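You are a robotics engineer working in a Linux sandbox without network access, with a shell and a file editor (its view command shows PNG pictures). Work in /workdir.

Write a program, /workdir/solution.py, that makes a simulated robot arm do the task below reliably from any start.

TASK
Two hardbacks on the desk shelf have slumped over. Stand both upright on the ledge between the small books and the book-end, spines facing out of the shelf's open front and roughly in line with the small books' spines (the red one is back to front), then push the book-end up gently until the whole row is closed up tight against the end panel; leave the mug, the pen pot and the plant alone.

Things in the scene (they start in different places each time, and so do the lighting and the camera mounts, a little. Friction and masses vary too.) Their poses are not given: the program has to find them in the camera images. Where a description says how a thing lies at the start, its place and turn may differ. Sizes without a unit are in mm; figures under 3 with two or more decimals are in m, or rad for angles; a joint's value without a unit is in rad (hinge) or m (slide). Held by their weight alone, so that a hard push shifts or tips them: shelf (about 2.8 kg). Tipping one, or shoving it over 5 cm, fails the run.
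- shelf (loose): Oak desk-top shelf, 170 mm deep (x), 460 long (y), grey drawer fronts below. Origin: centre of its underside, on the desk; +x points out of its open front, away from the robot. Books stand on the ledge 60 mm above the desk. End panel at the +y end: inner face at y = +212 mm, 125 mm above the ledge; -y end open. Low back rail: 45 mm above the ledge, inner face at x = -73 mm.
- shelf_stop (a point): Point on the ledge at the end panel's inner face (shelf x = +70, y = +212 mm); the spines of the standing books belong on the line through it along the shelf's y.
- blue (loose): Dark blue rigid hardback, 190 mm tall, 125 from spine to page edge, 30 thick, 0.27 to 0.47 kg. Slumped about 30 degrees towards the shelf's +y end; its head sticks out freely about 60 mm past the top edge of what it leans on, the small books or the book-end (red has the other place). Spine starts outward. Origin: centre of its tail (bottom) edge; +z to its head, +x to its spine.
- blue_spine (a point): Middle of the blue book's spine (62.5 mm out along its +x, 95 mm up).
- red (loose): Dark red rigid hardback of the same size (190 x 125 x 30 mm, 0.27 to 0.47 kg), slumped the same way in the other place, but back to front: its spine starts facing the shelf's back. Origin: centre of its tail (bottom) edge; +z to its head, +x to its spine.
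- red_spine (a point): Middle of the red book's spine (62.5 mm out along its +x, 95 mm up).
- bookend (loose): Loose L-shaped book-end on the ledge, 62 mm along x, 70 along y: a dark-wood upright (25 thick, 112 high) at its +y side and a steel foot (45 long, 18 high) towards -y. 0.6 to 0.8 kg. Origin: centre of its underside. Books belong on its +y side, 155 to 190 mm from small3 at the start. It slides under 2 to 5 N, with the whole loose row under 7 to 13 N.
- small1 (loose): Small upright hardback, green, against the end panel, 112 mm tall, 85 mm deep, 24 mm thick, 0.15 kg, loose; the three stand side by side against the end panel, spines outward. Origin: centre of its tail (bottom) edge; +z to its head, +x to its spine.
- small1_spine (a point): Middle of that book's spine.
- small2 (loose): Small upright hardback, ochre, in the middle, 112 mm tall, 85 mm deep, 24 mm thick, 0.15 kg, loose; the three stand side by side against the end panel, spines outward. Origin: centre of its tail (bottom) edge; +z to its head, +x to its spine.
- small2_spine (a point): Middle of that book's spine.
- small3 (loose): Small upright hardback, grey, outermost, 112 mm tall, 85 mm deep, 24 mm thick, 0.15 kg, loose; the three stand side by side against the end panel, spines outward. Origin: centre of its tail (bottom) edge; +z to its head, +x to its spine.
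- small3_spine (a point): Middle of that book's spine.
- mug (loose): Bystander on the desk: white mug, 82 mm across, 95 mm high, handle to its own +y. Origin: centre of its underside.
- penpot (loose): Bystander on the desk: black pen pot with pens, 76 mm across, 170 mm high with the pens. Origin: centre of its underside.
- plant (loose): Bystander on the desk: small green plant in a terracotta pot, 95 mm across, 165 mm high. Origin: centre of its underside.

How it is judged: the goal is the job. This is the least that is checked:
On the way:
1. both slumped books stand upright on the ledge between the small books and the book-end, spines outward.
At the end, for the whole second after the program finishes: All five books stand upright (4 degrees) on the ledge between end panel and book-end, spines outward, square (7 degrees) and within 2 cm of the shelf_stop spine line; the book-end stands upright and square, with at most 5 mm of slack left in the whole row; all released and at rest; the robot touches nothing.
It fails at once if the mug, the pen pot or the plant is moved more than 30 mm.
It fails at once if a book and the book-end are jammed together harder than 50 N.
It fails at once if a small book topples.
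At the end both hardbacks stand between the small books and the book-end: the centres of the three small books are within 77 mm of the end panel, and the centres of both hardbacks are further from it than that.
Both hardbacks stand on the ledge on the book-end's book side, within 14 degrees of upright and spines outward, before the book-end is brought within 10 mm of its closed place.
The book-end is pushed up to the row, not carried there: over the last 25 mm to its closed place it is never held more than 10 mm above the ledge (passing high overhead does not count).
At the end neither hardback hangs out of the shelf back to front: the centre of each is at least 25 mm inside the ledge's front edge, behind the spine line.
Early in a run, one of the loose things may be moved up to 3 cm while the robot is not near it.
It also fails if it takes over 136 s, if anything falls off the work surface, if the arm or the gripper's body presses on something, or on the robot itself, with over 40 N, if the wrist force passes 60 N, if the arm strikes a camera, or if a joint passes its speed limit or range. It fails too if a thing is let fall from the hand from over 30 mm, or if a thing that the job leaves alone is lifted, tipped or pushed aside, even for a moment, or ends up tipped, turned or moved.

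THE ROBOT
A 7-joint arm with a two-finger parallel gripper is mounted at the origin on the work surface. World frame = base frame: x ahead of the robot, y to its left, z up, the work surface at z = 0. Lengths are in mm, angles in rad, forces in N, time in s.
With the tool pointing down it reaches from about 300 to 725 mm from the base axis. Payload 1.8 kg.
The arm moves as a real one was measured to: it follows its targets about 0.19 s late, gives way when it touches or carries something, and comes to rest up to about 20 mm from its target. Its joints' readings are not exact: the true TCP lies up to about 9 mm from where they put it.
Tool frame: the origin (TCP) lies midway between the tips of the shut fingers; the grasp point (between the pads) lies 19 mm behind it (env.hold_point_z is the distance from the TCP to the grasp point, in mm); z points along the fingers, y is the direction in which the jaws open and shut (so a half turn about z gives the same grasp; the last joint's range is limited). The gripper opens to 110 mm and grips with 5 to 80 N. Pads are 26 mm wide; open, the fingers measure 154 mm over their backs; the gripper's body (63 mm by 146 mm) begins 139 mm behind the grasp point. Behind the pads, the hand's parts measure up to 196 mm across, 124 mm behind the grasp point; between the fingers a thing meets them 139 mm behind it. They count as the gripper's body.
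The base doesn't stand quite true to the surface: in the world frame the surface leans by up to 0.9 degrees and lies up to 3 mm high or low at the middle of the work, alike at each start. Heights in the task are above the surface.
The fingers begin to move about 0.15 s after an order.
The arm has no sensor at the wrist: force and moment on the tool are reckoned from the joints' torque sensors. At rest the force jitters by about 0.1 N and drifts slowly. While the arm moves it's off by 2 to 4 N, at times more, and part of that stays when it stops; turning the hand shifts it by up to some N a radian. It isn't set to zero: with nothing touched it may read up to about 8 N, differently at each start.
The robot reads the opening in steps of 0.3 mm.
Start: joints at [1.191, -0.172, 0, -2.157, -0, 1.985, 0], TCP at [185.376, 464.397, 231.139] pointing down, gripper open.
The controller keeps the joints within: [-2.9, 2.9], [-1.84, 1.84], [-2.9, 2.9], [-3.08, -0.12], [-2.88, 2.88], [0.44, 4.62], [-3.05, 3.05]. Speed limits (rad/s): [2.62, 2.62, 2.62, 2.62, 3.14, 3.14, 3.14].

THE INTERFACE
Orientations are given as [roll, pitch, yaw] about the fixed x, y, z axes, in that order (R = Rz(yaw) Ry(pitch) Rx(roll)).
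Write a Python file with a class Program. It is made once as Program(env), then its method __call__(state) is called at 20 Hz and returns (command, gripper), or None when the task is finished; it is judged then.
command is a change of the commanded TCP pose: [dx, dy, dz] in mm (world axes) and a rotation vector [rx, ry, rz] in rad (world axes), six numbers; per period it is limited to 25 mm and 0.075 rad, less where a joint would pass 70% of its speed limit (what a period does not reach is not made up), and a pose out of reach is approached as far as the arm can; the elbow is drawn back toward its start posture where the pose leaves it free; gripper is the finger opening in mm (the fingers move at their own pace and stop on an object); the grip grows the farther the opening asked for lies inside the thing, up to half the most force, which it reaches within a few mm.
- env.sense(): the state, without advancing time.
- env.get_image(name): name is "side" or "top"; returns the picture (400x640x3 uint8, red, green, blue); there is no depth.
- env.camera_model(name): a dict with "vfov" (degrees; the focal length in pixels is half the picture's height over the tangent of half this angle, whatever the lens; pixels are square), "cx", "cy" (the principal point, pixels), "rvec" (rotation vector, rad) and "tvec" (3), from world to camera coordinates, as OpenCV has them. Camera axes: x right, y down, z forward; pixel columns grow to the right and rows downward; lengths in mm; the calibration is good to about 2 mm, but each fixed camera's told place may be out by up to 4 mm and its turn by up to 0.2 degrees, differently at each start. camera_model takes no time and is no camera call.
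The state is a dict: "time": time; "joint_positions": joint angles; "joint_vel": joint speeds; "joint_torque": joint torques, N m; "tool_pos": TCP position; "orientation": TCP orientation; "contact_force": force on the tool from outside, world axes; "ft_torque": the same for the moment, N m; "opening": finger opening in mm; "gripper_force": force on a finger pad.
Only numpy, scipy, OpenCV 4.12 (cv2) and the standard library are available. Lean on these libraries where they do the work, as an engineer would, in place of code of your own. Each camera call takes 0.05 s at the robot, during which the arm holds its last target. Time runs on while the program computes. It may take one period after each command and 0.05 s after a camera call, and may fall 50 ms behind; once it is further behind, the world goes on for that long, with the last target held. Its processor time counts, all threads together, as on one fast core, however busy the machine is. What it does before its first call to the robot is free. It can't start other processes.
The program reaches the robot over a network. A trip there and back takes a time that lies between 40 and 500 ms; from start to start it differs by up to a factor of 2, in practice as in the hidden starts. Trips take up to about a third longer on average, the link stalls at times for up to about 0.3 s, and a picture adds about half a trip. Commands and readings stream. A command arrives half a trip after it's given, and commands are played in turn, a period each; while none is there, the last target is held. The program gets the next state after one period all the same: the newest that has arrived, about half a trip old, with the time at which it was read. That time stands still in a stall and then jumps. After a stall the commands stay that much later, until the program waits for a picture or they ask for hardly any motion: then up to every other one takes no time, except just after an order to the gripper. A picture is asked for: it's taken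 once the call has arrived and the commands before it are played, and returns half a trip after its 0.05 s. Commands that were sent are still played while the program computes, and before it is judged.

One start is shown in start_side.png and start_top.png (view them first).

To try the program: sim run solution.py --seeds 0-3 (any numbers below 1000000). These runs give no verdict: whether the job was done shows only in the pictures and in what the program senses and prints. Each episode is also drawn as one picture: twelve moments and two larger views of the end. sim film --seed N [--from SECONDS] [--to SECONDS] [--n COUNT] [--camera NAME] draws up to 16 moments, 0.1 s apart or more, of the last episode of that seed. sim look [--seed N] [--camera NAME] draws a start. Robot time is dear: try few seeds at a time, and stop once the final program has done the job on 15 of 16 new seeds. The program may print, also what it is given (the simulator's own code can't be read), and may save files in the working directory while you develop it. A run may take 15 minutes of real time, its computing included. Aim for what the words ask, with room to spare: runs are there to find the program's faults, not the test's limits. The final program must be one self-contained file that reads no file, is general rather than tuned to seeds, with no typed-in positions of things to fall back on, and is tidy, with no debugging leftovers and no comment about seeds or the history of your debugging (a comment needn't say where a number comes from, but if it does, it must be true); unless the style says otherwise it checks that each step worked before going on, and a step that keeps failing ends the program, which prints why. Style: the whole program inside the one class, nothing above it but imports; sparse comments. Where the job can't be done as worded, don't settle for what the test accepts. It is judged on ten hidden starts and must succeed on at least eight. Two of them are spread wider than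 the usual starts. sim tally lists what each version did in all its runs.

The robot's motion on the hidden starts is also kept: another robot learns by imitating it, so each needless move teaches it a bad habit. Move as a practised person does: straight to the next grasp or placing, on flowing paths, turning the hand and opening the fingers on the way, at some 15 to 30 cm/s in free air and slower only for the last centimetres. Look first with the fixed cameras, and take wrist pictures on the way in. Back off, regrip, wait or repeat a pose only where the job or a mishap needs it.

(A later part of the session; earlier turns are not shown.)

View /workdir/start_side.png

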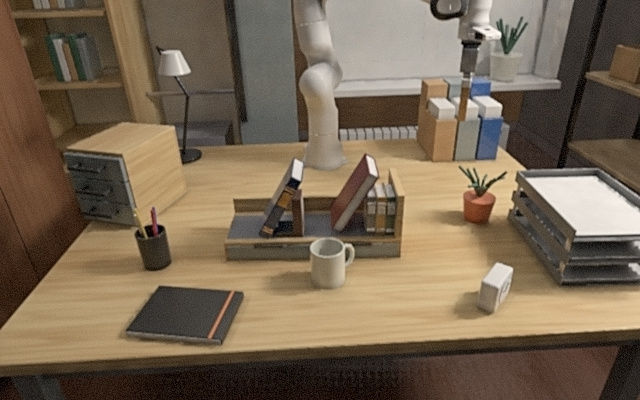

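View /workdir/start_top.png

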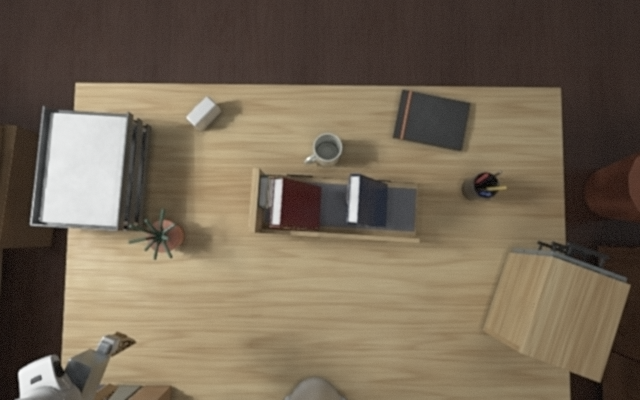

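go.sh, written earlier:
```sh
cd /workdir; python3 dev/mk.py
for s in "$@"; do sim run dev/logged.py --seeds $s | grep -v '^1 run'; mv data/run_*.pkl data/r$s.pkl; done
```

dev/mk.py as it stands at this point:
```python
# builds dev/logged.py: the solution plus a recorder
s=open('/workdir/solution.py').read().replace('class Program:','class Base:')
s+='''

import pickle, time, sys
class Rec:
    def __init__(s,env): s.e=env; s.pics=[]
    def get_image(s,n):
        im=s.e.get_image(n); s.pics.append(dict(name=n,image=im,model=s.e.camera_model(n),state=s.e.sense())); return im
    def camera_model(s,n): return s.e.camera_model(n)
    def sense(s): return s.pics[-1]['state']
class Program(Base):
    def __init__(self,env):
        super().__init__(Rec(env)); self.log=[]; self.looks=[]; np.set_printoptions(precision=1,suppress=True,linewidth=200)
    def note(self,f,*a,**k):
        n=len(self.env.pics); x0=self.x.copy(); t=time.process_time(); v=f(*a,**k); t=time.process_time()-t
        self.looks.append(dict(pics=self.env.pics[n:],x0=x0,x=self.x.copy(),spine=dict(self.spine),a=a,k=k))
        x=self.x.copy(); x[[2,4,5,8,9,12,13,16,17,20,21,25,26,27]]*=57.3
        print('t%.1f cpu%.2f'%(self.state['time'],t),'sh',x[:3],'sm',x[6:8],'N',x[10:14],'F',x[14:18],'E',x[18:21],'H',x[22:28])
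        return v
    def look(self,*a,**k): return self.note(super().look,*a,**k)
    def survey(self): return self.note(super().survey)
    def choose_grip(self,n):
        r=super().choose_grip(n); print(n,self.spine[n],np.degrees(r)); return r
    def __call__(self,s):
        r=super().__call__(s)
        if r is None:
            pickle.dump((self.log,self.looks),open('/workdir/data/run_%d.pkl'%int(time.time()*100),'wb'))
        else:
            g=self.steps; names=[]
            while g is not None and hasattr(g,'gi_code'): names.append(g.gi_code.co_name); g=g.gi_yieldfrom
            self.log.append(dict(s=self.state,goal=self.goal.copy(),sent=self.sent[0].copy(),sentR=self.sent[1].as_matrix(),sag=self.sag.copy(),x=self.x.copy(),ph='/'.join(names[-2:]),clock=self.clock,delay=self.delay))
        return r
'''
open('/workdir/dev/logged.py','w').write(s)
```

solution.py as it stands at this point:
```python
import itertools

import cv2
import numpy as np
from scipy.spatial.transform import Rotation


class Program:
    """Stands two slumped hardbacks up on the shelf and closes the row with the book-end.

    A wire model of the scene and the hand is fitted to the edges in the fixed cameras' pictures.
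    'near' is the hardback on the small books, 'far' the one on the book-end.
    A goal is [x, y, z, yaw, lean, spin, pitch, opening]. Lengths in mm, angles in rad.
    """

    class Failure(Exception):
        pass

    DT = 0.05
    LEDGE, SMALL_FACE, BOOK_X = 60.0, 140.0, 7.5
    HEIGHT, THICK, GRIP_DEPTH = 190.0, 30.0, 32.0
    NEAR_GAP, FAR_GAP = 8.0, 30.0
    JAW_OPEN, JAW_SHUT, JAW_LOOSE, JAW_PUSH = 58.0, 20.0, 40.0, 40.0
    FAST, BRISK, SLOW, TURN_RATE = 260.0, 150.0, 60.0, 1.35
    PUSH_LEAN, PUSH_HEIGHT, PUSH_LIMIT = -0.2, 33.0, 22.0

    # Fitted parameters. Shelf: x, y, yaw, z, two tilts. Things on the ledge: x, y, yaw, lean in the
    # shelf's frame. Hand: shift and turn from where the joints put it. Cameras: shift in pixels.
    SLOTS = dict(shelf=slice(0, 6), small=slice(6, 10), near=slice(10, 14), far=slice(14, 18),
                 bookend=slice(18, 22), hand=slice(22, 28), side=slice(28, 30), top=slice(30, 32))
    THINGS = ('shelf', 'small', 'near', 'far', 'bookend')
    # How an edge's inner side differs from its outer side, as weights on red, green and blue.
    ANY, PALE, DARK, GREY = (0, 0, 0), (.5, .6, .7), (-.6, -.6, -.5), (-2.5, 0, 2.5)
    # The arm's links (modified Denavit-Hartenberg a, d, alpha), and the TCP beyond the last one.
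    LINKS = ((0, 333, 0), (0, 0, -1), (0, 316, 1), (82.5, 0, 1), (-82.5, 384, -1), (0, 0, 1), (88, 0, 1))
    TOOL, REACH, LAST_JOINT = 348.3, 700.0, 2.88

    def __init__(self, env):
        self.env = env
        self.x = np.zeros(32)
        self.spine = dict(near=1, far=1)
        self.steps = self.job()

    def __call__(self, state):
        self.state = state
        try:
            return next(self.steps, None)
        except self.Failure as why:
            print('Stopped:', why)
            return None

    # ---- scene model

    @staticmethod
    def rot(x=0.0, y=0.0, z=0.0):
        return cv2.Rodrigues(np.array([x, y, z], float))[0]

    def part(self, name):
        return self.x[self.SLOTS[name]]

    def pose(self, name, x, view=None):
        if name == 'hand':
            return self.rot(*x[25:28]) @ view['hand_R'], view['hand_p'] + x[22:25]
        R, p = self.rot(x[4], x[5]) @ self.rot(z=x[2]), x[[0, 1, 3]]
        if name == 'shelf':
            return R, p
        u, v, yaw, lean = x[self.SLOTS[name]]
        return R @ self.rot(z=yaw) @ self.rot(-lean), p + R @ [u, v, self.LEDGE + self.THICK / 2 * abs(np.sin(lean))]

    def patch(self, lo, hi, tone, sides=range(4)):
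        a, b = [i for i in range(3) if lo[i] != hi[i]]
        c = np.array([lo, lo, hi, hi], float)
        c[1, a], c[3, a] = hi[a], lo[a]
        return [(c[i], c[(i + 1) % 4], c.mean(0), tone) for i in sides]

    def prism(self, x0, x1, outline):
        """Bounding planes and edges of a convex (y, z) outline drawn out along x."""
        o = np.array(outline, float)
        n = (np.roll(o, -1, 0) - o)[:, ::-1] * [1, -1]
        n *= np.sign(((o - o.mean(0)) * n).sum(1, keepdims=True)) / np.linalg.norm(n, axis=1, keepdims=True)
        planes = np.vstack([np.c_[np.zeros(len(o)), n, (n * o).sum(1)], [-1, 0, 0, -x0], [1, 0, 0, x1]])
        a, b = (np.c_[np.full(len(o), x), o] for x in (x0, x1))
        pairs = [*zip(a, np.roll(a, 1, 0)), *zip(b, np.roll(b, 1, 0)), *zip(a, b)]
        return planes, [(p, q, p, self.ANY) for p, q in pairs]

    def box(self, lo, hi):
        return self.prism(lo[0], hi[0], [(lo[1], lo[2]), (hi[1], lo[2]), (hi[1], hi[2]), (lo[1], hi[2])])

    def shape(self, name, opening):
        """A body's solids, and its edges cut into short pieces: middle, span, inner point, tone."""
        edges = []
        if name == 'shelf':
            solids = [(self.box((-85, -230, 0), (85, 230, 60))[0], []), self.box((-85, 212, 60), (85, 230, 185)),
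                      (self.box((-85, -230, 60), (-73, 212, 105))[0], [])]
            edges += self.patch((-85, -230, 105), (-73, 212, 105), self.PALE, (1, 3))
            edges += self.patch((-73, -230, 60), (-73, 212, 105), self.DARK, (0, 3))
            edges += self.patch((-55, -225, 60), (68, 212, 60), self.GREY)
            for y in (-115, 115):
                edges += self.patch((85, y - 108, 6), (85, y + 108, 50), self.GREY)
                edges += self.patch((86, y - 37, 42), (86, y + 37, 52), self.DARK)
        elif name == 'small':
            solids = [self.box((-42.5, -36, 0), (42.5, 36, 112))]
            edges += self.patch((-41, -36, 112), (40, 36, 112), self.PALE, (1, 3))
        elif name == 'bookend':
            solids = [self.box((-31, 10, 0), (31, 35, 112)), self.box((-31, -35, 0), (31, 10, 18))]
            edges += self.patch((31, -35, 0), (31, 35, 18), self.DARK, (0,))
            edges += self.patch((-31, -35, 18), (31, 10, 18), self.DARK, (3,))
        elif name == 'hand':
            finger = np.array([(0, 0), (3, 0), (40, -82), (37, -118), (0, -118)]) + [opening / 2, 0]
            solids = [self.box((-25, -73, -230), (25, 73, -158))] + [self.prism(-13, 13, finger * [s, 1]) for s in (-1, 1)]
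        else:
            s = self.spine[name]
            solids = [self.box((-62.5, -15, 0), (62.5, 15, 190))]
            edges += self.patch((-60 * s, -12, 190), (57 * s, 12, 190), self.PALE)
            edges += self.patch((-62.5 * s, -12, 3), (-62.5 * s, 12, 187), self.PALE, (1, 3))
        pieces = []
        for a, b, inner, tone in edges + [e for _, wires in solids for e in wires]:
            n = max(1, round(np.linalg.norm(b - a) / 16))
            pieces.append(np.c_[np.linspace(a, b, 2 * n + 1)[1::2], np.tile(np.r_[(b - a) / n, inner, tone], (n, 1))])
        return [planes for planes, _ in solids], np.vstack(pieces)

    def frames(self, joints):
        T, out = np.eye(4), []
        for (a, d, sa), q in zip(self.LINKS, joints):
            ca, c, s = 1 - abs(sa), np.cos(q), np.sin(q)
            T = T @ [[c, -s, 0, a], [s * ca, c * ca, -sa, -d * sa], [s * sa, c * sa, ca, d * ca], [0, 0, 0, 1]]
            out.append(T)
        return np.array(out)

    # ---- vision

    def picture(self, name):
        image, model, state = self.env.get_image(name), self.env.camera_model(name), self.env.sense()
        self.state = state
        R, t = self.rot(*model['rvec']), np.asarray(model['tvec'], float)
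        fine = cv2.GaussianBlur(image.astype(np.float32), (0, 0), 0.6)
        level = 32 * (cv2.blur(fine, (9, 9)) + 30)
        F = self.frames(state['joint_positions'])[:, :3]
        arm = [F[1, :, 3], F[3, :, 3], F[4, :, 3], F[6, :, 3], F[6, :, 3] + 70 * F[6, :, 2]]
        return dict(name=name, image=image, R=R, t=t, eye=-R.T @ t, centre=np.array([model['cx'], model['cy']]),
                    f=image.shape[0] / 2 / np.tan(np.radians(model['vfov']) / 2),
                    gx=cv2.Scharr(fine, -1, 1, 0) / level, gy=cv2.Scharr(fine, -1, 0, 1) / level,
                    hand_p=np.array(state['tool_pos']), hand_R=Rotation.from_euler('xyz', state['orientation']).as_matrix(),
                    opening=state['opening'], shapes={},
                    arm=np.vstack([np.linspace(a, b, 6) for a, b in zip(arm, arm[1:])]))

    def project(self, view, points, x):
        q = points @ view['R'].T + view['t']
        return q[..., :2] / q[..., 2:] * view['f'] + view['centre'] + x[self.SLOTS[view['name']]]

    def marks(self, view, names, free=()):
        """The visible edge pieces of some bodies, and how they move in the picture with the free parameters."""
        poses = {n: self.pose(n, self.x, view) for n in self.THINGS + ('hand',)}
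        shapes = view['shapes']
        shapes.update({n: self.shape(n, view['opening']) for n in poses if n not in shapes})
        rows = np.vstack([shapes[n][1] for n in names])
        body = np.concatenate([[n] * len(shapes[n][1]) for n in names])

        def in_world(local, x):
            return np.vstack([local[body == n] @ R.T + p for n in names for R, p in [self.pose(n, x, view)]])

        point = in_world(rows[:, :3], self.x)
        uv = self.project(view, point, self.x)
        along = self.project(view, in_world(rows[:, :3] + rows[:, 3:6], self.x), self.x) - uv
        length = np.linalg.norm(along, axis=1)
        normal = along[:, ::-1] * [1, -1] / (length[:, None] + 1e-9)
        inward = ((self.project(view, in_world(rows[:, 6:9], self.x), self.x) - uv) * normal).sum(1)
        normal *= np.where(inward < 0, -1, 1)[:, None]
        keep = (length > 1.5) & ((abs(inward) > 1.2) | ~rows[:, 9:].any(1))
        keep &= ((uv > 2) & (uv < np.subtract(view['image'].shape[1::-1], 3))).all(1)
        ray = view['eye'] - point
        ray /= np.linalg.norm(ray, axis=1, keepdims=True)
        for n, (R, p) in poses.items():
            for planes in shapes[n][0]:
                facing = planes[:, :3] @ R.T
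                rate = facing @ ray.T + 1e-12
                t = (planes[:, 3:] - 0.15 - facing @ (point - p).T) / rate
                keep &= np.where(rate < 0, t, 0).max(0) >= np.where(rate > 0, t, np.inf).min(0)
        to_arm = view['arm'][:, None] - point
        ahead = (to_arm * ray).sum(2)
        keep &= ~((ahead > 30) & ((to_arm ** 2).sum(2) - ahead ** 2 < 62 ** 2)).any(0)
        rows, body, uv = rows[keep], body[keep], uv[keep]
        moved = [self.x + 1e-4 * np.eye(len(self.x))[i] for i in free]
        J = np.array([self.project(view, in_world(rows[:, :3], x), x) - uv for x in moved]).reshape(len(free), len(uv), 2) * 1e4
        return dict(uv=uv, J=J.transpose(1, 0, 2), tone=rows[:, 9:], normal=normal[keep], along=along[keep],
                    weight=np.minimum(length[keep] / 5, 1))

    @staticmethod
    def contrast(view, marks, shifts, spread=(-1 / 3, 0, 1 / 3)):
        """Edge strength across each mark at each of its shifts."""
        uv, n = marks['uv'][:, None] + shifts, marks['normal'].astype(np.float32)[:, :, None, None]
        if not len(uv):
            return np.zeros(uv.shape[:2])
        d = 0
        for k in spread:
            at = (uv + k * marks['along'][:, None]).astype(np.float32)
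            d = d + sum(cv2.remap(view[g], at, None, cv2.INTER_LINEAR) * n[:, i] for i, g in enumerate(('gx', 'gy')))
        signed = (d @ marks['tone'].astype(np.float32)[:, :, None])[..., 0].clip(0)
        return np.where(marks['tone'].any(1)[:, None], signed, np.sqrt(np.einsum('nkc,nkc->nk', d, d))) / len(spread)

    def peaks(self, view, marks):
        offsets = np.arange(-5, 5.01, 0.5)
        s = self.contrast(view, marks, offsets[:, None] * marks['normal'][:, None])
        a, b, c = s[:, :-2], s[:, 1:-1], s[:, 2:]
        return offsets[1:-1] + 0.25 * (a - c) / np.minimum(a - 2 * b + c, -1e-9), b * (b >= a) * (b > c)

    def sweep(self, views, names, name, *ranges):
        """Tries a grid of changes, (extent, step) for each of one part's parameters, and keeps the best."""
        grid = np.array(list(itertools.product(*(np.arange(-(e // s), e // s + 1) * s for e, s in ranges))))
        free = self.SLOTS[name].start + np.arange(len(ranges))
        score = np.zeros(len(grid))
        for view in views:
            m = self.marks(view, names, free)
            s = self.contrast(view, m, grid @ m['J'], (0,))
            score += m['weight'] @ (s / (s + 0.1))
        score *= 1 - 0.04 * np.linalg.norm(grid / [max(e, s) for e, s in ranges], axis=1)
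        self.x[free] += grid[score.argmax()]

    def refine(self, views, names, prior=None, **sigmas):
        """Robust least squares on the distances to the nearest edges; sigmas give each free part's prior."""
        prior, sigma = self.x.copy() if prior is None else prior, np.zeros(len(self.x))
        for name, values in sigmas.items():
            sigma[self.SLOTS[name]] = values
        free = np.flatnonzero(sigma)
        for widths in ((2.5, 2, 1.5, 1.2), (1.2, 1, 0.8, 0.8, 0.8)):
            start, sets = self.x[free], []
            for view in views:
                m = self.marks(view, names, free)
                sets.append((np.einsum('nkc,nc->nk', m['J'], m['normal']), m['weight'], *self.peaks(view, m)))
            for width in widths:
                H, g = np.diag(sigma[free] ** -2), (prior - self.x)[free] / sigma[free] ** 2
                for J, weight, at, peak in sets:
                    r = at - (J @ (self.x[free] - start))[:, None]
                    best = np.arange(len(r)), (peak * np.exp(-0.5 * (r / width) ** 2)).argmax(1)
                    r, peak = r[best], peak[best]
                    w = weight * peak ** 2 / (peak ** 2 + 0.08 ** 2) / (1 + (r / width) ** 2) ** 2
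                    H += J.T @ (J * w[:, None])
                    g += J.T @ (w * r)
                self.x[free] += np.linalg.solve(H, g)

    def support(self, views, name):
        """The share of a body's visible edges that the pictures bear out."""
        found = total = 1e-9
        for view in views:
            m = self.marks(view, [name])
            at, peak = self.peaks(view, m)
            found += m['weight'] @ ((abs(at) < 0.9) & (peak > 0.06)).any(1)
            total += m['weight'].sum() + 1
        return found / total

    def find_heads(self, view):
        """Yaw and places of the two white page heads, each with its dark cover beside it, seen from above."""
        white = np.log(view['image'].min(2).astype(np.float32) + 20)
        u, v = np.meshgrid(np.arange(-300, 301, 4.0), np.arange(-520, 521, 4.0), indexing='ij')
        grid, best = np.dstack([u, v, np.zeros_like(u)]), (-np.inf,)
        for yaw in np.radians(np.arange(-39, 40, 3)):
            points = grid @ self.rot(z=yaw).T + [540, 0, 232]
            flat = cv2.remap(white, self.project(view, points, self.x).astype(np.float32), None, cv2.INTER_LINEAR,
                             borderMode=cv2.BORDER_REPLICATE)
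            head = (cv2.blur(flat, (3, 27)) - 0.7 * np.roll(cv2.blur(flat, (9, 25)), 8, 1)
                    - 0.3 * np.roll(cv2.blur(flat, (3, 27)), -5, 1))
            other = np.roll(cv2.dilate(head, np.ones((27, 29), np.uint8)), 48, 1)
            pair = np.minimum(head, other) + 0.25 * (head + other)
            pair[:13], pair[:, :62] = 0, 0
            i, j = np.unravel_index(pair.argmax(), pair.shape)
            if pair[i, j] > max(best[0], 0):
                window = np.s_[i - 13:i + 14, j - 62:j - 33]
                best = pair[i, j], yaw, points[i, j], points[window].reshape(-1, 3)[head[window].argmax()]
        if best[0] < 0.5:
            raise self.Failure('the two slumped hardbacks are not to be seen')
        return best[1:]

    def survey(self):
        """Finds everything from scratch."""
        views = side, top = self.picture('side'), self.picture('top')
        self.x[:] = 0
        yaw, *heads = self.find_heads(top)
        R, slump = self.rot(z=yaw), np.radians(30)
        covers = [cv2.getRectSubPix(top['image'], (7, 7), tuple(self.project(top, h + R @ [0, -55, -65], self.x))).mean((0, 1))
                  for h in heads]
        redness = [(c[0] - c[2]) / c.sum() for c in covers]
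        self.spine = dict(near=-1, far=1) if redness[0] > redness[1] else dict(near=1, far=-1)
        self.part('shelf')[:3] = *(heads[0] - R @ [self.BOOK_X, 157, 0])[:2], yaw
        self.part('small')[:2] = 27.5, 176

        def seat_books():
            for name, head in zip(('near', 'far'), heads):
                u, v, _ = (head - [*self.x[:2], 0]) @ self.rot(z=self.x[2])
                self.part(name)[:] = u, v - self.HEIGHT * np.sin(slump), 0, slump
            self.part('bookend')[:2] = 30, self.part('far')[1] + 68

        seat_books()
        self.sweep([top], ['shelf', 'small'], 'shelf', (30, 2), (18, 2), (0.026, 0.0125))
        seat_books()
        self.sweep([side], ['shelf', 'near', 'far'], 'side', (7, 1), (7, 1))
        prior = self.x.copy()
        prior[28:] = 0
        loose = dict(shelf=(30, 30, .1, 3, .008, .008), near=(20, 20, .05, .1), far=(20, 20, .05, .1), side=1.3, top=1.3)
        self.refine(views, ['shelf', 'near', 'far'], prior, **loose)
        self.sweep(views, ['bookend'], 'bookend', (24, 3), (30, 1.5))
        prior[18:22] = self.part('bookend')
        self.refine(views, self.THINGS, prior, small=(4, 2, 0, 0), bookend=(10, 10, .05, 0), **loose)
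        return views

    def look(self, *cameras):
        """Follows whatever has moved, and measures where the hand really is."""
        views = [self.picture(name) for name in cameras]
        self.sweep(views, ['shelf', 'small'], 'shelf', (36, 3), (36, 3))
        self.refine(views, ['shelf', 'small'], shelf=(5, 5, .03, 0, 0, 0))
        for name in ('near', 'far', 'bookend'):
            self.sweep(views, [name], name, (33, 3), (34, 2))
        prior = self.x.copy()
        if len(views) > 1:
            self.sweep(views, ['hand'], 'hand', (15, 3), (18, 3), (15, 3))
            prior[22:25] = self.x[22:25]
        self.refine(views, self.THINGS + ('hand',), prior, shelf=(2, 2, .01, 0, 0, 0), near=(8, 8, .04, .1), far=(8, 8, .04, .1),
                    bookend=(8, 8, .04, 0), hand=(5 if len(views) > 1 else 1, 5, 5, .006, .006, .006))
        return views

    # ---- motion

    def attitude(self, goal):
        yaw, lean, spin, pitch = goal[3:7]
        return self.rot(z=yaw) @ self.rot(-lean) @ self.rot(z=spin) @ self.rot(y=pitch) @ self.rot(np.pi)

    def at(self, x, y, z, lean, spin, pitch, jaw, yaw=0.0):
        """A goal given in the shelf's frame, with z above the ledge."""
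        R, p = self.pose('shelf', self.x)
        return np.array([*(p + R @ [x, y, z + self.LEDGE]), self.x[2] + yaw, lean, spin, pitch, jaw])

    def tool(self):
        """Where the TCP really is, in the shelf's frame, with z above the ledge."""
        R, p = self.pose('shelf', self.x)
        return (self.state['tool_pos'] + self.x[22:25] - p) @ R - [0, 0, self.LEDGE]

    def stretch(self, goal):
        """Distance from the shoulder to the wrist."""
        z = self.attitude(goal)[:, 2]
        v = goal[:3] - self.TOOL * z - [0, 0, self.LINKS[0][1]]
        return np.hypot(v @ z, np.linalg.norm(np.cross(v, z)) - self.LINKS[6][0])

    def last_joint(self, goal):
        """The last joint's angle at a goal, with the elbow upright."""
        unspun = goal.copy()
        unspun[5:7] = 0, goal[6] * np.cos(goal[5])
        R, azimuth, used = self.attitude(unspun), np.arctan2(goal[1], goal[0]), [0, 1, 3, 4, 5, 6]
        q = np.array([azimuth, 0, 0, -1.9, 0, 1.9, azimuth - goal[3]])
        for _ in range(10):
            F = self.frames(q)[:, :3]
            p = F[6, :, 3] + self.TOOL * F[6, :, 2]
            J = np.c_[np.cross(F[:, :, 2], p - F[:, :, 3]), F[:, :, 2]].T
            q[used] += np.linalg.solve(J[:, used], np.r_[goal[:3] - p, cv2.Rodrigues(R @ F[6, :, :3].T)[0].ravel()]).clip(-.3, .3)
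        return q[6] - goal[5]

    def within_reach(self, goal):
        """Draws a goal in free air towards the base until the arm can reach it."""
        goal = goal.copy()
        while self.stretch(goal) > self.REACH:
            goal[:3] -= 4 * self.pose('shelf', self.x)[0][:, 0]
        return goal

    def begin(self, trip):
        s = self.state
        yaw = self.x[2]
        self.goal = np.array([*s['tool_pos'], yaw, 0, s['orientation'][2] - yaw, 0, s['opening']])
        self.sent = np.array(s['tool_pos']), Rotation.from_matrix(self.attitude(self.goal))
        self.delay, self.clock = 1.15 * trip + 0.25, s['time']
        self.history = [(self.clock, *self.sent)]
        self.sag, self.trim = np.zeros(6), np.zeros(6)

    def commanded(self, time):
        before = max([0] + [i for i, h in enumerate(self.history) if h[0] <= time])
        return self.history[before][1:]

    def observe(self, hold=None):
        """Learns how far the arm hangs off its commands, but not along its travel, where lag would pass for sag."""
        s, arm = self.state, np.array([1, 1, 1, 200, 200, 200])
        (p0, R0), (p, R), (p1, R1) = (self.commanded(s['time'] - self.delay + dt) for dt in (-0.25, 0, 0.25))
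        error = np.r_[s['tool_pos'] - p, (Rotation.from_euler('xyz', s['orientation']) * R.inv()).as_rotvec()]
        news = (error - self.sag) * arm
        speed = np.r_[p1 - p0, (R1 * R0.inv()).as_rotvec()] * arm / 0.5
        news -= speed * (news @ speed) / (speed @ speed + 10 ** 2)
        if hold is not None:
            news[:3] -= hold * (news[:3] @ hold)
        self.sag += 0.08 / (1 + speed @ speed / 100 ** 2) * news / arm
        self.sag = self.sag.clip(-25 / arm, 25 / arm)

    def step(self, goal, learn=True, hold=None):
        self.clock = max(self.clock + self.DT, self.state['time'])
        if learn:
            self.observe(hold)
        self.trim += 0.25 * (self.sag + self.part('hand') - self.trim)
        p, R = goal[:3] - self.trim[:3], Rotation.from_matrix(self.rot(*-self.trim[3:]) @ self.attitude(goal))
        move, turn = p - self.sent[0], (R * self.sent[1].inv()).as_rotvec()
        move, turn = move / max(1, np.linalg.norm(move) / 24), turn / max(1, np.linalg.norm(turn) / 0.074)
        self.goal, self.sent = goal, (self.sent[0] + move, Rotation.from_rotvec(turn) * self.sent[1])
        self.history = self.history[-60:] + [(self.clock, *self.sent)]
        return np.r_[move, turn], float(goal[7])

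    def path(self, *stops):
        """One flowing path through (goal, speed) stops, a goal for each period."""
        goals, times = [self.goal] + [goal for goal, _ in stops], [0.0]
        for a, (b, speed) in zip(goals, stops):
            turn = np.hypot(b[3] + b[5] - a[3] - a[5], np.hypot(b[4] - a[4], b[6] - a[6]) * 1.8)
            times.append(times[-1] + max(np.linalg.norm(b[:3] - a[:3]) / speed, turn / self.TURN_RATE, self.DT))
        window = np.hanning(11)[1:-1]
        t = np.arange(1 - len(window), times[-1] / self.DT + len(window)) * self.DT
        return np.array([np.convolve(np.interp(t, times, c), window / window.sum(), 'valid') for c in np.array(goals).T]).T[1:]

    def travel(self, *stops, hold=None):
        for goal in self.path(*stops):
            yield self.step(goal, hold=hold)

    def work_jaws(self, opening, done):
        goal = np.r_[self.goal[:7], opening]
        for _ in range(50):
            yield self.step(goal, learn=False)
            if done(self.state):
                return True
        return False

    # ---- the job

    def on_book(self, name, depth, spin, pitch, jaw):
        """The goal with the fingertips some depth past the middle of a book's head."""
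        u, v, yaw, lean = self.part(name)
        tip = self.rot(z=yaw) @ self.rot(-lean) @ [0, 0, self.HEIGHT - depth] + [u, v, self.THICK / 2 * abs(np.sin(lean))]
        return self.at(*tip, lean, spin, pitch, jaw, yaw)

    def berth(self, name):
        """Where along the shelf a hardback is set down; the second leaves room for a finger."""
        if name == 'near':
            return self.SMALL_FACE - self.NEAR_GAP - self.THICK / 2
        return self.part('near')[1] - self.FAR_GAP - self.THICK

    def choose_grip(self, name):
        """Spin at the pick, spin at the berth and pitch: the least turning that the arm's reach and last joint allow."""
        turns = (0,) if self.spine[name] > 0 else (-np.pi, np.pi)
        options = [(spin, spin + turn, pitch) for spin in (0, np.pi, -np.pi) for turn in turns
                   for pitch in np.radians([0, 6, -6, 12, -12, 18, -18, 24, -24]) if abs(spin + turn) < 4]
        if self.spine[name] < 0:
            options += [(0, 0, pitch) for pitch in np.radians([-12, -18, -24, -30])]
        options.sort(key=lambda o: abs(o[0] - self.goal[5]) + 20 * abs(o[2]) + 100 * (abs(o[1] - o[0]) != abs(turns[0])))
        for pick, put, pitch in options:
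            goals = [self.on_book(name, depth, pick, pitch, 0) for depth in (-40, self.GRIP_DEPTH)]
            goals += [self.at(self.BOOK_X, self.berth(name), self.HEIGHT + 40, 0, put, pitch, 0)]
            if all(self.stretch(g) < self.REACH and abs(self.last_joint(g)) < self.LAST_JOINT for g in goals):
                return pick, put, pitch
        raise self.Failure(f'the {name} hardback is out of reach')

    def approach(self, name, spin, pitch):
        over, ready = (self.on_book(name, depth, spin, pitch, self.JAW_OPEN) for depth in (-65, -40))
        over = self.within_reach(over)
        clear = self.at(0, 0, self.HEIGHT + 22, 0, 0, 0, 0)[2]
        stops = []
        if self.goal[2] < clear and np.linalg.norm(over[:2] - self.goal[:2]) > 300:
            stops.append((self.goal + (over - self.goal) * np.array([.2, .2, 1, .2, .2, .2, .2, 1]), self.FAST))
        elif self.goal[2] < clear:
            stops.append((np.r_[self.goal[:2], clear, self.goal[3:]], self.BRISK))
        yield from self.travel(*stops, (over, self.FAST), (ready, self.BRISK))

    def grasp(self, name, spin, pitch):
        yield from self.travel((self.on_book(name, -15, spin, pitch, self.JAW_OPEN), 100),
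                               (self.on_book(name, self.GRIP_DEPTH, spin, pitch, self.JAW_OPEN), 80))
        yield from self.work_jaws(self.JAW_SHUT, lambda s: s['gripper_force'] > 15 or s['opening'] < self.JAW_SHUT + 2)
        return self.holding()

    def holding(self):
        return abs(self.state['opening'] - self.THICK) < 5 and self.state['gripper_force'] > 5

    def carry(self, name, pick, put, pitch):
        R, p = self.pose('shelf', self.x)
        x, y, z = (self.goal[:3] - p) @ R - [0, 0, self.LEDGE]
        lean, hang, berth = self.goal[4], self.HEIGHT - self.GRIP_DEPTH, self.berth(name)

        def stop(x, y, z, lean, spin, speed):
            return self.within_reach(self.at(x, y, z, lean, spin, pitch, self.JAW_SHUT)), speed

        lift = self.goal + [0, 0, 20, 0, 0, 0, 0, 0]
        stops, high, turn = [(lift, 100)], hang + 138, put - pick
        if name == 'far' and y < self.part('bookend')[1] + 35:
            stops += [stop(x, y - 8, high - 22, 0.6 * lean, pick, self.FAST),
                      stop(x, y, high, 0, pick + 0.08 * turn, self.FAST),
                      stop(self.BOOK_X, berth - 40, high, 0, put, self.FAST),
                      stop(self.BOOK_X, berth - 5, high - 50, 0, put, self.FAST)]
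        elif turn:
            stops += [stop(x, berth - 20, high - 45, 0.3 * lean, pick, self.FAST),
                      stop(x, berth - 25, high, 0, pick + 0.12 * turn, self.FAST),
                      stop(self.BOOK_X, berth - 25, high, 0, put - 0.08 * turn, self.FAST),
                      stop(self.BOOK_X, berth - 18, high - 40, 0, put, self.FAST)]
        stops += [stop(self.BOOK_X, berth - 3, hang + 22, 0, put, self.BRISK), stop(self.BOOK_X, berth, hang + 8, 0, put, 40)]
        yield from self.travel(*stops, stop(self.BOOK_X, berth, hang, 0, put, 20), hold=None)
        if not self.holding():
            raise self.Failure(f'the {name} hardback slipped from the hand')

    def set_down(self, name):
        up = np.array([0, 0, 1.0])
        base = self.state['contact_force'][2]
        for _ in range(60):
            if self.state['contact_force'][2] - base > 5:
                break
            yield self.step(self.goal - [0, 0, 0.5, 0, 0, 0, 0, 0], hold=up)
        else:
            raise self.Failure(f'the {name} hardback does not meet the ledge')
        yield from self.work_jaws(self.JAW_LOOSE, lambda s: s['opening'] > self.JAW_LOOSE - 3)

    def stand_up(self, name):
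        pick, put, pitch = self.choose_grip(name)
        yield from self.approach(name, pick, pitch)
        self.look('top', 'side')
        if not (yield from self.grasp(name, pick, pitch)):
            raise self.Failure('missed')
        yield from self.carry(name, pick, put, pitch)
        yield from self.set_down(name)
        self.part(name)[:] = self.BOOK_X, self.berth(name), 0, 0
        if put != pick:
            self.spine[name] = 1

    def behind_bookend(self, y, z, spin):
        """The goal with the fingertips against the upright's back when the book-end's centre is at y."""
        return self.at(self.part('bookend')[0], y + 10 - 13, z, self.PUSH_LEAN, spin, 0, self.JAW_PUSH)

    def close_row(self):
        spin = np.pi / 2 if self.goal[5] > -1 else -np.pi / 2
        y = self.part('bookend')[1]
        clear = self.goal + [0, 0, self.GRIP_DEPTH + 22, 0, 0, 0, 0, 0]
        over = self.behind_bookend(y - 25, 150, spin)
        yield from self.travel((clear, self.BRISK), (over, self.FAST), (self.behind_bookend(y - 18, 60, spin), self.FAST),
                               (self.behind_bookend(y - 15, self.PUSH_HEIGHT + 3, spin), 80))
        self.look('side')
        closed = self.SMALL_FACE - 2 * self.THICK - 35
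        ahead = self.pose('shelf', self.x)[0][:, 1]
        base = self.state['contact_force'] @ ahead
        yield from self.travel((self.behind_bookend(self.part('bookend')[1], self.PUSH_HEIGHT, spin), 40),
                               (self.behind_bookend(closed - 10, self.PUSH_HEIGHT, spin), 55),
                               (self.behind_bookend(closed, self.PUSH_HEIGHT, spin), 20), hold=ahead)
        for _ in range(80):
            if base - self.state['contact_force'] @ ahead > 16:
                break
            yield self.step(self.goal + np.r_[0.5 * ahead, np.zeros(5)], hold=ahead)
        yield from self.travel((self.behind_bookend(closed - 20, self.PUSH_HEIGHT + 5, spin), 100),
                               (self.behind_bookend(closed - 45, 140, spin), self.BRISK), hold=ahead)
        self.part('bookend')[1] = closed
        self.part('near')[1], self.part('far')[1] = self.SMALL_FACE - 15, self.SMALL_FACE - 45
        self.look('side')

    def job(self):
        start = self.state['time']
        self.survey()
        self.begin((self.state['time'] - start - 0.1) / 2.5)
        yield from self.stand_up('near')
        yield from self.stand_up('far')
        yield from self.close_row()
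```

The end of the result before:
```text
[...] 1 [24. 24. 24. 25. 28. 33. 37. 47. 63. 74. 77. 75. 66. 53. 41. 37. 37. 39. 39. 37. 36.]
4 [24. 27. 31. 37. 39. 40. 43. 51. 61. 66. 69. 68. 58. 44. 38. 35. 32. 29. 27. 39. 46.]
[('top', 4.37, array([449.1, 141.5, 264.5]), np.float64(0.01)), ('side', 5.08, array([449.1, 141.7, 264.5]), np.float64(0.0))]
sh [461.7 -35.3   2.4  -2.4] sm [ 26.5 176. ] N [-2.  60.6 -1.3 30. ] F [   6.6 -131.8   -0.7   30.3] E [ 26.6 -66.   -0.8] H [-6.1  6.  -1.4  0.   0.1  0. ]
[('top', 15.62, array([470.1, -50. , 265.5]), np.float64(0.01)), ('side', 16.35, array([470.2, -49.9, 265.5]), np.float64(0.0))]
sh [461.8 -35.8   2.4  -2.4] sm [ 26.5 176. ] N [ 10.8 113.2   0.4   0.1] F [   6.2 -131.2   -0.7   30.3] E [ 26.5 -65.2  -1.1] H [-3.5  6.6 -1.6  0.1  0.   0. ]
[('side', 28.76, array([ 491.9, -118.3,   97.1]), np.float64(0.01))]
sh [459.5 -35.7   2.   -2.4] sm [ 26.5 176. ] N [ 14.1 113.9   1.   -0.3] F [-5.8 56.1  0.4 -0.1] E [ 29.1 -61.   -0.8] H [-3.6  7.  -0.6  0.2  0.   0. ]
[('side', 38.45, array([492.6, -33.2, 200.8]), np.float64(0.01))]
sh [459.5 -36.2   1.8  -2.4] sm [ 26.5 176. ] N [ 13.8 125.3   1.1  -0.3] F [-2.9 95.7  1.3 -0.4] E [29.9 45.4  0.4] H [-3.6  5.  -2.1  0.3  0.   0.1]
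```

```bash
cd /workdir; python3 - <<'E'
s=open('solution.py').read()

a=s.index("    def look(self"); b=s.index("    # ---- motion")
s=s[:a]+'''    def look(self, *cameras):
        """Follows whatever has moved, and measures where the hand really is."""
        views = [self.picture(name) for name in cameras]
        before = self.x[:2].copy()
        self.sweep(views, ['shelf', 'small'], 'shelf', (36, 3), (36, 3))
        if np.linalg.norm(self.x[:2] - before) > 4:
            self.sweep(views, ['shelf', 'small'], 'shelf', (4, 2), (4, 2), (0.2, 0.0125))
            self.refine(views, ['shelf', 'small'], shelf=(5, 5, .03, 0, 0, 0))
        else:
            self.x[:2] = before
        for name in ('near', 'far', 'bookend'):
            self.sweep(views, [name], name, *(((15, 3), (10, 2)) if name in self.handled else ((33, 3), (34, 2))))
        if len(views) > 1:
            self.sweep(views, ['hand'], 'hand', (15, 3), (18, 3), (15, 3))
        depth = 5 if len(views) > 1 else 0.2
        loose = dict(shelf=(depth, 2, depth / 500, 0, 0, 0), near=(8, 8, .04, .1), far=(8, 8, .04, .1), bookend=(8, 8, .04, 0))
        self.refine(views, self.THINGS + ('hand',), hand=(depth, 5, 5, .006, .006, .006), **loose)
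        for name in ('near', 'far'):
            if self.support(views, name) < self.SEEN:
                self.search_book(views, name)
        for name in ('shelf', 'near', 'far', 'bookend', 'hand'):
            if self.support(views, name) < self.SEEN:
                raise self.Failure(f'lost sight of {self.LABELS[name]}')
        self.sag = self.error(*self.sent)

    def search_book(self, views, name):
        """Looks for a hardback that has slumped or slid from where it should be."""
        expected, found = self.part(name).copy(), []
        for lean in np.radians(np.arange(-42, 43, 6)):
            self.part(name)[:] = expected[0], expected[1] + 50 * (expected[3] - lean), 0, lean
            self.sweep(views, [name], name, (30, 5), (40, 2))
            self.refine(views, [name], **{name: (8, 8, .05, .1)})
            apart = abs(self.part('near')[1] - self.part('far')[1]) > 0.8 * self.THICK
            found.append((apart * self.support(views, name), *self.part(name)))
        self.part(name)[:] = max(found)[1:]

'''+s[b:]

a=s.index("    def commanded(self"); b=s.index("    def path(self")
s=s[:a]+'''    def commanded(self, time):
        return next((h for h in reversed(self.history) if h[0] <= time), self.history[0])[1:]

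    def error(self, p, R):
        turn = Rotation.from_euler('xyz', self.state['orientation']) * R.inv()
        return np.r_[self.state['tool_pos'] - p, turn.as_rotvec()]

    def observe(self, pressing):
        """Learns how far the arm hangs off its commands; not along its travel, where lag would pass for sag,
        nor in a direction in which it presses on something."""
        scale = np.array([1, 1, 1, 200, 200, 200])
        (p0, R0), now, (p1, R1) = (self.commanded(self.state['time'] - self.delay + dt) for dt in (-0.25, 0, 0.25))
        news = (self.error(*now) - self.sag) * scale
        speed = np.r_[p1 - p0, (R1 * R0.inv()).as_rotvec()] * scale / 0.5
        news -= speed * (news @ speed) / (speed @ speed + 10 ** 2)
        if pressing is not None:
            news[:3] -= pressing * (news[:3] @ pressing)
        self.sag = (self.sag * scale + 0.1 / (1 + speed @ speed / 100 ** 2) * news).clip(-25, 25) / scale

    def step(self, goal, learn=True, pressing=None):
        self.clock = max(self.clock + self.DT, self.state['time'])
        if learn:
            self.observe(pressing)
        self.trim += 0.25 * (self.sag + self.part('hand') - self.trim)
        p, R = goal[:3] - self.trim[:3], Rotation.from_matrix(self.rot(*-self.trim[3:]) @ self.attitude(goal))
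        move, turn = p - self.sent[0], (R * self.sent[1].inv()).as_rotvec()
        move, turn = move / max(1, np.linalg.norm(move) / 24), turn / max(1, np.linalg.norm(turn) / 0.074)
        self.goal, self.sent = goal, (self.sent[0] + move, Rotation.from_rotvec(turn) * self.sent[1])
        self.history = self.history[-60:] + [(self.clock, *self.sent)]
        return np.r_[move, turn], float(goal[7])

'''+s[b:]

a=s.index("    def travel(self"); b=s.index("    # ---- the job")
s=s[:a]+'''    def travel(self, *stops):
        for i, goal in enumerate(self.path(*stops)):
            yield self.step(goal, learn=i * self.DT > self.delay)

    def shifted(self, dz=0.0, jaw=None):
        return np.r_[self.goal[:2], self.goal[2] + dz, self.goal[3:7], self.goal[7] if jaw is None else jaw]

'''+s[b:]

a=s.index("    def approach(self")
s=s[:a]+'''    def way_out(self):
        """The stop that takes the fingertips straight up, clear of the books' heads."""
        rise = self.at(0, 0, self.HEIGHT + 25, 0, 0, 0, 0)[2] - self.goal[2]
        return [(self.within_reach(self.shifted(rise)), self.BRISK)] if rise > 10 else []

    def approach(self, name, spin, pitch, jaw):
        over, ready = (self.on_book(name, depth, spin, pitch, jaw) for depth in (-62, -38))
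        over, stops = self.within_reach(over), self.way_out()
        if not self.handled:
            stops = [(self.goal + (over - self.goal) * [.2, .2, 1, .2, .2, .2, .2, 1], self.FAST)]
        yield from self.travel(*stops, (over, self.FAST), (ready, self.BRISK))

    def holding(self):
        return abs(self.state['opening'] - self.THICK) < 5 and self.state['gripper_force'] > 10

    def grasp(self, name, spin, pitch, jaw):
        yield from self.travel((self.on_book(name, -15, spin, pitch, jaw), 100),
                               (self.on_book(name, self.GRIP_DEPTH, spin, pitch, jaw), 90))
        for _ in range(50):
            yield self.step(self.shifted(jaw=self.JAW_SHUT), learn=False)
            if self.holding() or self.state['opening'] < self.JAW_SHUT + 2:
                break
        return self.holding()

    def carry(self, name, pick, put, pitch):
        """Rights the held book, turns it round if need be, and lowers it until the ledge takes it."""
        R, p = self.pose('shelf', self.x)
        x, y, _ = (self.goal[:3] - p) @ R
        lean, hang, berth = self.goal[4], self.HEIGHT - self.GRIP_DEPTH, self.berth(name)

        def stop(x, y, lift, lean, spin, speed=self.FAST):
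            return self.within_reach(self.at(x, y, hang + lift, lean, spin, pitch, self.JAW_SHUT)), speed

        stops, turn = [(self.shifted(22), 110)], put - pick
        if self.part(name)[1] < self.part('bookend')[1]:
            stops += [stop(x, y - 8, 118, 0.6 * lean, pick), stop(x, y, 142, 0, pick + 0.08 * turn),
                      stop(self.BOOK_X, berth - 40, 142, 0, put), stop(self.BOOK_X, berth - 4, 95, 0, put)]
        elif turn:
            stops += [stop(x, berth - 15, 95, 0.3 * lean, pick), stop(x, berth - 22, 145, 0, pick + 0.12 * turn),
                      stop(self.BOOK_X, berth - 22, 145, 0, put - 0.1 * turn), stop(self.BOOK_X, berth - 15, 95, 0, put)]
        stops += [stop(self.BOOK_X, berth, 28, 0, put, self.BRISK), stop(self.BOOK_X, berth, 12, 0, put, 50),
                  stop(self.BOOK_X, berth, -3, 0, put, 30)]
        self.sag[2] -= self.BOOK_SAG
        hanging = [self.state['contact_force'][2]]
        for command in self.travel(*stops):
            if self.state['opening'] < self.THICK - 5:
                return False
            if self.tool()[2] > hang + 6:
                hanging.append(self.state['contact_force'][2])
            yield command
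        for _ in range(70):
            above, force = self.tool()[2] - hang, self.state['contact_force'][2]
            if above > 6:
                hanging.append(force)
            if above < 0.5 or (above < 8 and force > np.median(hanging[-8:]) + 2):
                return True
            if force > np.median(hanging) + 10:
                break
            yield self.step(self.shifted(-0.35), learn=above > 3, pressing=R[:, 2])
        raise self.Failure(f'{self.LABELS[name]} will not go down onto the ledge')

    def stand_up(self, name):
        grip = pick, put, pitch = self.choose_grip(name)
        jaw = self.JAW_OPEN if abs(self.part(name)[3]) > 0.1 else self.JAW_LOOSE + 4
        yield from self.approach(name, pick, pitch, jaw)
        self.look('top', 'side')
        if self.to_do() != name:
            return
        self.handled.add(name)
        if (yield from self.grasp(name, pick, pitch, jaw)) and (yield from self.carry(name, *grip)):
            self.part(name)[:] = self.BOOK_X, self.berth(name), 0, 0
            self.sag[2] += self.BOOK_SAG
            if put != pick:
                self.spine[name] = 1
        for _ in range(4):
            yield self.step(self.shifted(jaw=self.JAW_LOOSE), learn=False)

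    def behind_bookend(self, y, z, spin):
        """The goal with both fingertips on the back of the upright when the book-end's centre is at y."""
        return self.at(self.part('bookend')[0] - 2, y - 3, z, self.PUSH_LEAN, spin, 0, self.JAW_PUSH)

    def push(self, spin):
        """Slides the book-end along until the force rises while it no longer moves."""
        ahead = self.pose('shelf', self.x)[0][:, 1]
        rest, trace = self.state['contact_force'] @ ahead, []
        start = self.goal - self.behind_bookend(self.tool()[1] + 3, self.PUSH_HEIGHT, spin)
        y, speed, sliding = self.tool()[1] + 3, 0.0, 4.0
        for i in range(300):
            reached, force = self.tool()[1] + 3, rest - self.state['contact_force'] @ ahead
            trace.append((reached, force))
            if reached < self.CLOSED - 4:
                sliding = max(sliding, np.median([f for _, f in trace[-5:]]))
            moving = np.median([f for r, f in trace if r < reached - 1][-5:] or [sliding])
            if force > self.PUSH_LIMIT or reached > self.CLOSED + 8 or (reached > self.CLOSED - 4 and force > moving + 2.5):
                break
            speed = min(speed + 8, np.clip(3 * (self.CLOSED + (sliding + 5) / self.STIFFNESS - y), 12, self.SLOW))
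            y += speed * self.DT
            yield self.step(self.behind_bookend(y, self.PUSH_HEIGHT, spin) + start * 0.75 ** (i + 1), pressing=ahead)
        return min(reached, self.CLOSED)

    def close_row(self):
        spin = np.pi / 2 if self.goal[5] > -1 else -np.pi / 2
        y = self.part('bookend')[1]
        stops = [] if 'bookend' in self.handled else self.way_out() + [(self.behind_bookend(y - 25, 150, spin), self.FAST)]
        yield from self.travel(*stops, (self.behind_bookend(y - 18, 60, spin), self.FAST),
                               (self.behind_bookend(y - 15, self.PUSH_HEIGHT + 3, spin), 100))
        self.look('side')
        if self.to_do() != 'bookend':
            return
        y = yield from self.push(spin)
        self.handled.add('bookend')
        self.part('bookend')[1] = y
        self.part('far')[1] = max(self.part('far')[1], y + 35 + self.THICK / 2)
        self.part('near')[1] = max(self.part('near')[1], self.part('far')[1] + self.THICK)
        yield from self.travel((self.behind_bookend(y - 15, self.PUSH_HEIGHT + 3, spin), self.BRISK),
                               (self.behind_bookend(y - 50, 140, spin), self.FAST))
        self.look('side')

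    def stands(self, name):
        x, y, yaw, lean = self.part(name)
        return (self.spine[name] > 0 and abs(lean) < 0.06 and abs(yaw) < 0.2 and abs(x - self.BOOK_X) < 17
                and self.part('bookend')[1] < y < self.SMALL_FACE)

    def to_do(self):
        for name in ('near', 'far'):
            if not self.stands(name):
                return name
        return 'bookend' if self.part('bookend')[1] < self.CLOSED - 2.5 else None

    def job(self):
        self.survey()
        tries = dict(near=0, far=0, bookend=0)
        while name := self.to_do():
            tries[name] += 1
            if tries[name] > 3:
                raise self.Failure(f'{self.LABELS[name]} is still not in its place after three tries')
            if name != 'bookend' and 'bookend' in self.handled:
                raise self.Failure(f'{self.LABELS[name]} stands askew in the row, with no room left for the fingers')
            yield from self.close_row() if name == 'bookend' else self.stand_up(name)
        print('Done: both hardbacks stand and the row is closed.')
'''
s=s.replace("""        views = side, top = self.picture('side'), self.picture('top')
        self.x[:] = 0
""","""        start = self.state['time']
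        views = side, top = self.picture('side'), self.picture('top')
        trip = (self.state['time'] - start - 0.1) / 2.5
""").replace("bookend=(10, 10, .05, 0), **loose)\n        return views","bookend=(10, 10, .05, 0), **loose)\n        self.begin(trip)")
s=s.replace("        self.steps = self.job()","        self.handled = set()\n        self.steps = self.job()")
s=s.replace("""    LEDGE, SMALL_FACE, BOOK_X = 60.0, 140.0, 7.5
""","""    LEDGE, SMALL_FACE, BOOK_X, CLOSED = 60.0, 140.0, 7.5, 45.0
""").replace("""-0.2, 33.0, 22.0
""","""-0.2, 33.0, 22.0
    STIFFNESS, BOOK_SAG, SEEN = 0.5, 4.0, 0.3
    LABELS = dict(shelf='the shelf', near='the first hardback', far='the second hardback',
                  bookend='the book-end', hand='the hand')
""")
open('solution.py','w').write(s)
s=open('dev/mk.py').read()
s=s.replace("""    def look(self,*a,**k): return self.note(super().look,*a,**k)""","""    def look(self,*a,**k):
        self.sup=[]; self.note(super().look,*a,**k); print('      support',np.round(self.sup,2).tolist()[-5:])
        if EXTRA and a==('side',) and 'bookend' in self.handled: self.final=True
    def support(self,*a):
        r=super().support(*a); self.sup.append(r); return r
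    def job(self):
        yield from super().job()
        if EXTRA:
            yield from self.travel((self.behind_bookend(-170,230,self.goal[5])-np.r_[0,0,0,0,.2,0,0,0],250)); self.look('top','side')""").replace("class Rec:","EXTRA=%s\nclass Rec:"%"True")
s=s.replace("n=len(self.env.pics); x0=self.x.copy(); t=time.process_time(); v=f(*a,**k); t=time.process_time()-t\n        self.looks.append(dict(pics=self.env.pics[n:],x0=x0,x=self.x.copy(),spine=dict(self.spine),a=a,k=k))",
"n=len(self.env.pics); L=dict(x0=self.x.copy(),a=a,k=k,handled=set(self.handled)); self.looks.append(L); t=time.process_time()\n        try: v=f(*a,**k)\n        finally: L.update(pics=self.env.pics[n:],x=self.x.copy(),spine=dict(self.spine))\n        t=time.process_time()-t")
open('dev/mk.py','w').write(s)
E
bash dev/go.sh 3 0 1
```

```text
seed 3: ran (36.72 s, 0.64 s of it while the program computed)
  peaks (forces smoothed over 0.04 s; joint_speed as a share of its limit): {'wrist_N': 13.57, 'joint_speed': 0.55}
  printed:
    t1.2 cpu0.27 sh [461.4 -35.3   2.3] sm [ 26.9 176. ] N [-0.7 60.7 -1.  29.9] F [   7.3 -131.9   -0.6   30.3] E [ 27.4 -65.8  -0.4] H [0. 0. 0. 0. 0. 0.]
    near 1 [0. 0. 0.]
    t5.1 cpu0.18 sh [461.6 -35.3   2.4] sm [ 26.9 176. ] N [-1.4 60.6 -1.5 30.1] F [   6.6 -131.8   -0.8   30.3] E [ 27.  -65.9  -0.4] H [-6.4  7.  -1.8 -0.   0.2 -0. ]
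          support [0.67, 0.7, 0.74, 0.61, 0.6]
    far -1 [180.   0.   0.]
    t14.7 cpu0.20 sh [461.7 -35.7   2.4] sm [ 26.9 176. ] N [  9.7 111.4   0.1   0.3] F [   5.9 -131.1   -0.8   30.3] E [ 26.8 -65.4  -0.7] H [-4.9  7.2 -1.2  0.1  0.1  0. ]
          support [0.71, 0.72, 0.73, 0.67, 0.55]
    t26.2 cpu0.10 sh [461.6 -35.8   2.4] sm [ 26.9 176. ] N [ 10.6 112.    0.2   0.1] F [ 0.2 55.5  0.4 -0.2] E [ 26.9 -64.7  -1.3] H [-4.9  6.3 -0.2  0.2  0.1  0.1]
          support [0.59, 0.75, 0.76, 0.59, 0.58]
    t32.5 cpu0.08 sh [461.6 -36.1   2.4] sm [ 26.9 176. ] N [ 10.6 125.7   0.9  -0.3] F [ 2.3 95.8  0.9 -0.5] E [29.9 45.3 -0.6] H [-4.9  3.7 -2.2  0.3  0.1  0.1]
          support [0.62, 0.74, 0.66, 0.6, 0.44]
    Done: both hardbacks stand and the row is closed.
    t35.1 cpu0.22 sh [461.4 -35.3   2.4] sm [ 26.9 176. ] N [  7.8 124.4   1.4   0.1] F [ 5.2 93.7  1.4  0. ] E [28.6 43.3  0.4] H [-5.4  6.3  0.1  0.4  0.2  0.2]
          support [0.64, 0.64, 0.61, 0.65, 0.5]
seed 3 drawn, picture: /workdir/pics/film_25_3.png
seed 0: ran (52.28 s, 0.97 s of it while the program computed)
  peaks (forces smoothed over 0.04 s; joint_speed as a share of its limit): {'wrist_N': 23.09, 'joint_speed': 0.43}
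  printed:
    t1.1 cpu0.34 sh [515.1  45.2 -14.1] sm [ 30.8 175.4] N [16.7 59.5 -0.5 30.4] F [  -3.2 -132.6    0.4   30.4] E [ 15.6 -63.6  -1.2] H [0. 0. 0. 0. 0. 0.]
    near -1 [  0. 180.   0.]
    t5.1 cpu0.20 sh [515.1  45.3 -14.1] sm [ 30.8 175.4] N [16.7 59.1 -0.4 30.6] F [  -2.9 -132.7    0.5   30.4] E [ 15.6 -63.6  -1.3] H [-4.7  7.3 -0.8  0.2 -0.1  0.1]
          support [0.66, 0.67, 0.69, 0.71, 0.52]
    far 1 [180. 180.   0.]
    t15.4 cpu0.25 sh [515.1  45.3 -14. ] sm [ 30.8 175.4] N [-10.5 117.4  -0.8  -0.3] F [  -3.5 -132.9    0.3   30.4] E [ 16.1 -63.6  -0.1] H [-1.5  6.4 -1.   0.2  0.   0.1]
          support [0.65, 0.58, 0.66, 0.82, 0.59]
    near 1 [180. 180.   0.]
    t18.2 cpu0.21 sh [515.2  45.2 -14. ] sm [ 30.8 175.4] N [-11.2 114.8  -0.2   0.6] F [  -3.3 -132.7    0.4   30.4] E [ 16.  -63.4   0.5] H [-0.4  6.6  1.9  0.2  0.   0.1]
          support [0.69, 0.72, 0.72, 0.78, 0.56]
    far 1 [180. 180.   0.]
    t25.2 cpu0.21 sh [515.   45.3 -14. ] sm [ 30.8 175.4] N [  6.6 116.9  -0.2  -0.2] F [  -3.1 -132.7    0.4   30.4] E [ 15.5 -63.7   0.5] H [-1.   7.2  0.8  0.2 -0.   0.1]
          support [0.69, 0.7, 0.63, 0.75, 0.53]
    t34.8 cpu0.11 sh [515.   45.3 -14. ] sm [ 30.8 175.4] N [  6.9 115.6  -0.4   0.1] F [14.2 54.1 -0.3  0.5] E [ 16.2 -63.7   1.8] H [-1.   4.4  1.6  0.2 -0.   0.2]
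          support [0.68, 0.78, 0.72, 0.69, 0.47]
    t41.8 cpu0.08 sh [515.   45.6 -14. ] sm [ 30.8 175.4] N [ 10.2 127.8   0.4  -1.9] F [12.2 92.2  1.  -1. ] E [28.8 38.   3.6] H [-1.   5.5 -3.4  0.3 -0.   0.2]
          support [0.64, 0.57, 0.64, 0.63, 0.6]
    t43.4 cpu0.12 sh [515.   45.5 -14. ] sm [ 30.8 175.4] N [ 12.8 126.6   0.3  -1.4] F [12.7 92.3  1.8 -1.3] E [29.2 37.7  4.4] H [-1.   6.8  1.4  0.2 -0.1  0.3]
          support [0.66, 0.64, 0.73, 0.73, 0.56]
    t48.1 cpu0.07 sh [515.   45.5 -14. ] sm [ 30.8 175.4] N [ 12.2 125.1   0.3  -0.6] F [13.9 91.3  1.8  0.9] E [23.1 43.5  3.8] H [-1.   5.6 -2.8  0.3 -0.1  0.3]
          support [0.65, 0.82, 0.73, 0.68, 0.53]
    Done: both hardbacks stand and the row is closed.
    t50.7 cpu0.16 sh [515.3  45.6 -14.1] sm [ 30.8 175.4] N [  7.5 125.4   0.4  -0.6] F [13.6 90.2  1.9  0.9] E [21.8 44.4  2.4] H [ 0.6  6.5  3.3  0.2 -0.1  0.3]
          support [0.66, 0.63, 0.67, 0.7, 0.45]
seed 0 drawn, picture: /workdir/pics/film_26_0.png
seed 1: ran (32.73 s, 0.54 s of it while the program computed)
  peaks (forces smoothed over 0.04 s; joint_speed as a share of its limit): {'wrist_N': 9.21, 'joint_speed': 0.54}
  printed:
    t1.0 cpu0.36 sh [559.1 127.8  12.9] sm [ 27.5 174. ] N [ 0.2 60.1 -2.1 30.3] F [   7.5 -141.8   -0.7   30.2] E [ 31.5 -73.7  -0.2] H [0. 0. 0. 0. 0. 0.]
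    near -1 [180.   0.   0.]
    t4.6 cpu0.20 sh [559.1 127.9  12.9] sm [ 27.5 174. ] N [ 0.2 60.3 -2.3 30.2] F [   7.4 -141.9   -0.8   30.3] E [ 31.  -73.3  -0.4] H [-10.8   9.4  -1.6   0.1   0.   -0.1]
          support [0.66, 0.64, 0.75, 0.65, 0.54]
    far 1 [0. 0. 0.]
    t14.6 cpu0.17 sh [559.1 127.8  12.9] sm [ 27.5 174. ] N [ -0.3 120.2   0.6   0.5] F [   7.2 -142.    -0.8   30.4] E [ 31.4 -73.6  -0.3] H [-8.   9.5 -2.1  0.3  0.  -0.1]
          support [0.68, 0.73, 0.76, 0.7, 0.62]
    t23.6 cpu0.07 sh [559.1 127.7  12.9] sm [ 27.5 174. ] N [ -1.5 120.9   0.4   0.2] F [10.  58.1  0.5 -0. ] E [ 31.5 -72.7  -1. ] H [-8.  10.4 -1.4  0.4  0.1 -0.1]
          support [0.67, 0.75, 0.79, 0.8, 0.65]
    t28.8 cpu0.09 sh [559.1 127.9  12.9] sm [ 27.5 174. ] N [ -2.8 119.1   0.2   1.2] F [ 7.7 94.8  0.8 -0.2] E [30.4 44.7 -0.7] H [-8.   9.9 -2.4  0.4  0.1  0. ]
          support [0.63, 0.71, 0.77, 0.75, 0.47]
    Done: both hardbacks stand and the row is closed.
    t31.2 cpu0.16 sh [559.2 127.7  12.7] sm [ 27.5 174. ] N [ -1.3 118.2  -0.1   1.3] F [ 8.5 94.8  1.1 -0.4] E [34.7 41.7  1.1] H [-8.9 10.7 -1.4  0.3  0.   0.1]
          support [0.63, 0.63, 0.75, 0.64, 0.42]
seed 1 drawn, picture: /workdir/pics/film_27_1.png
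```

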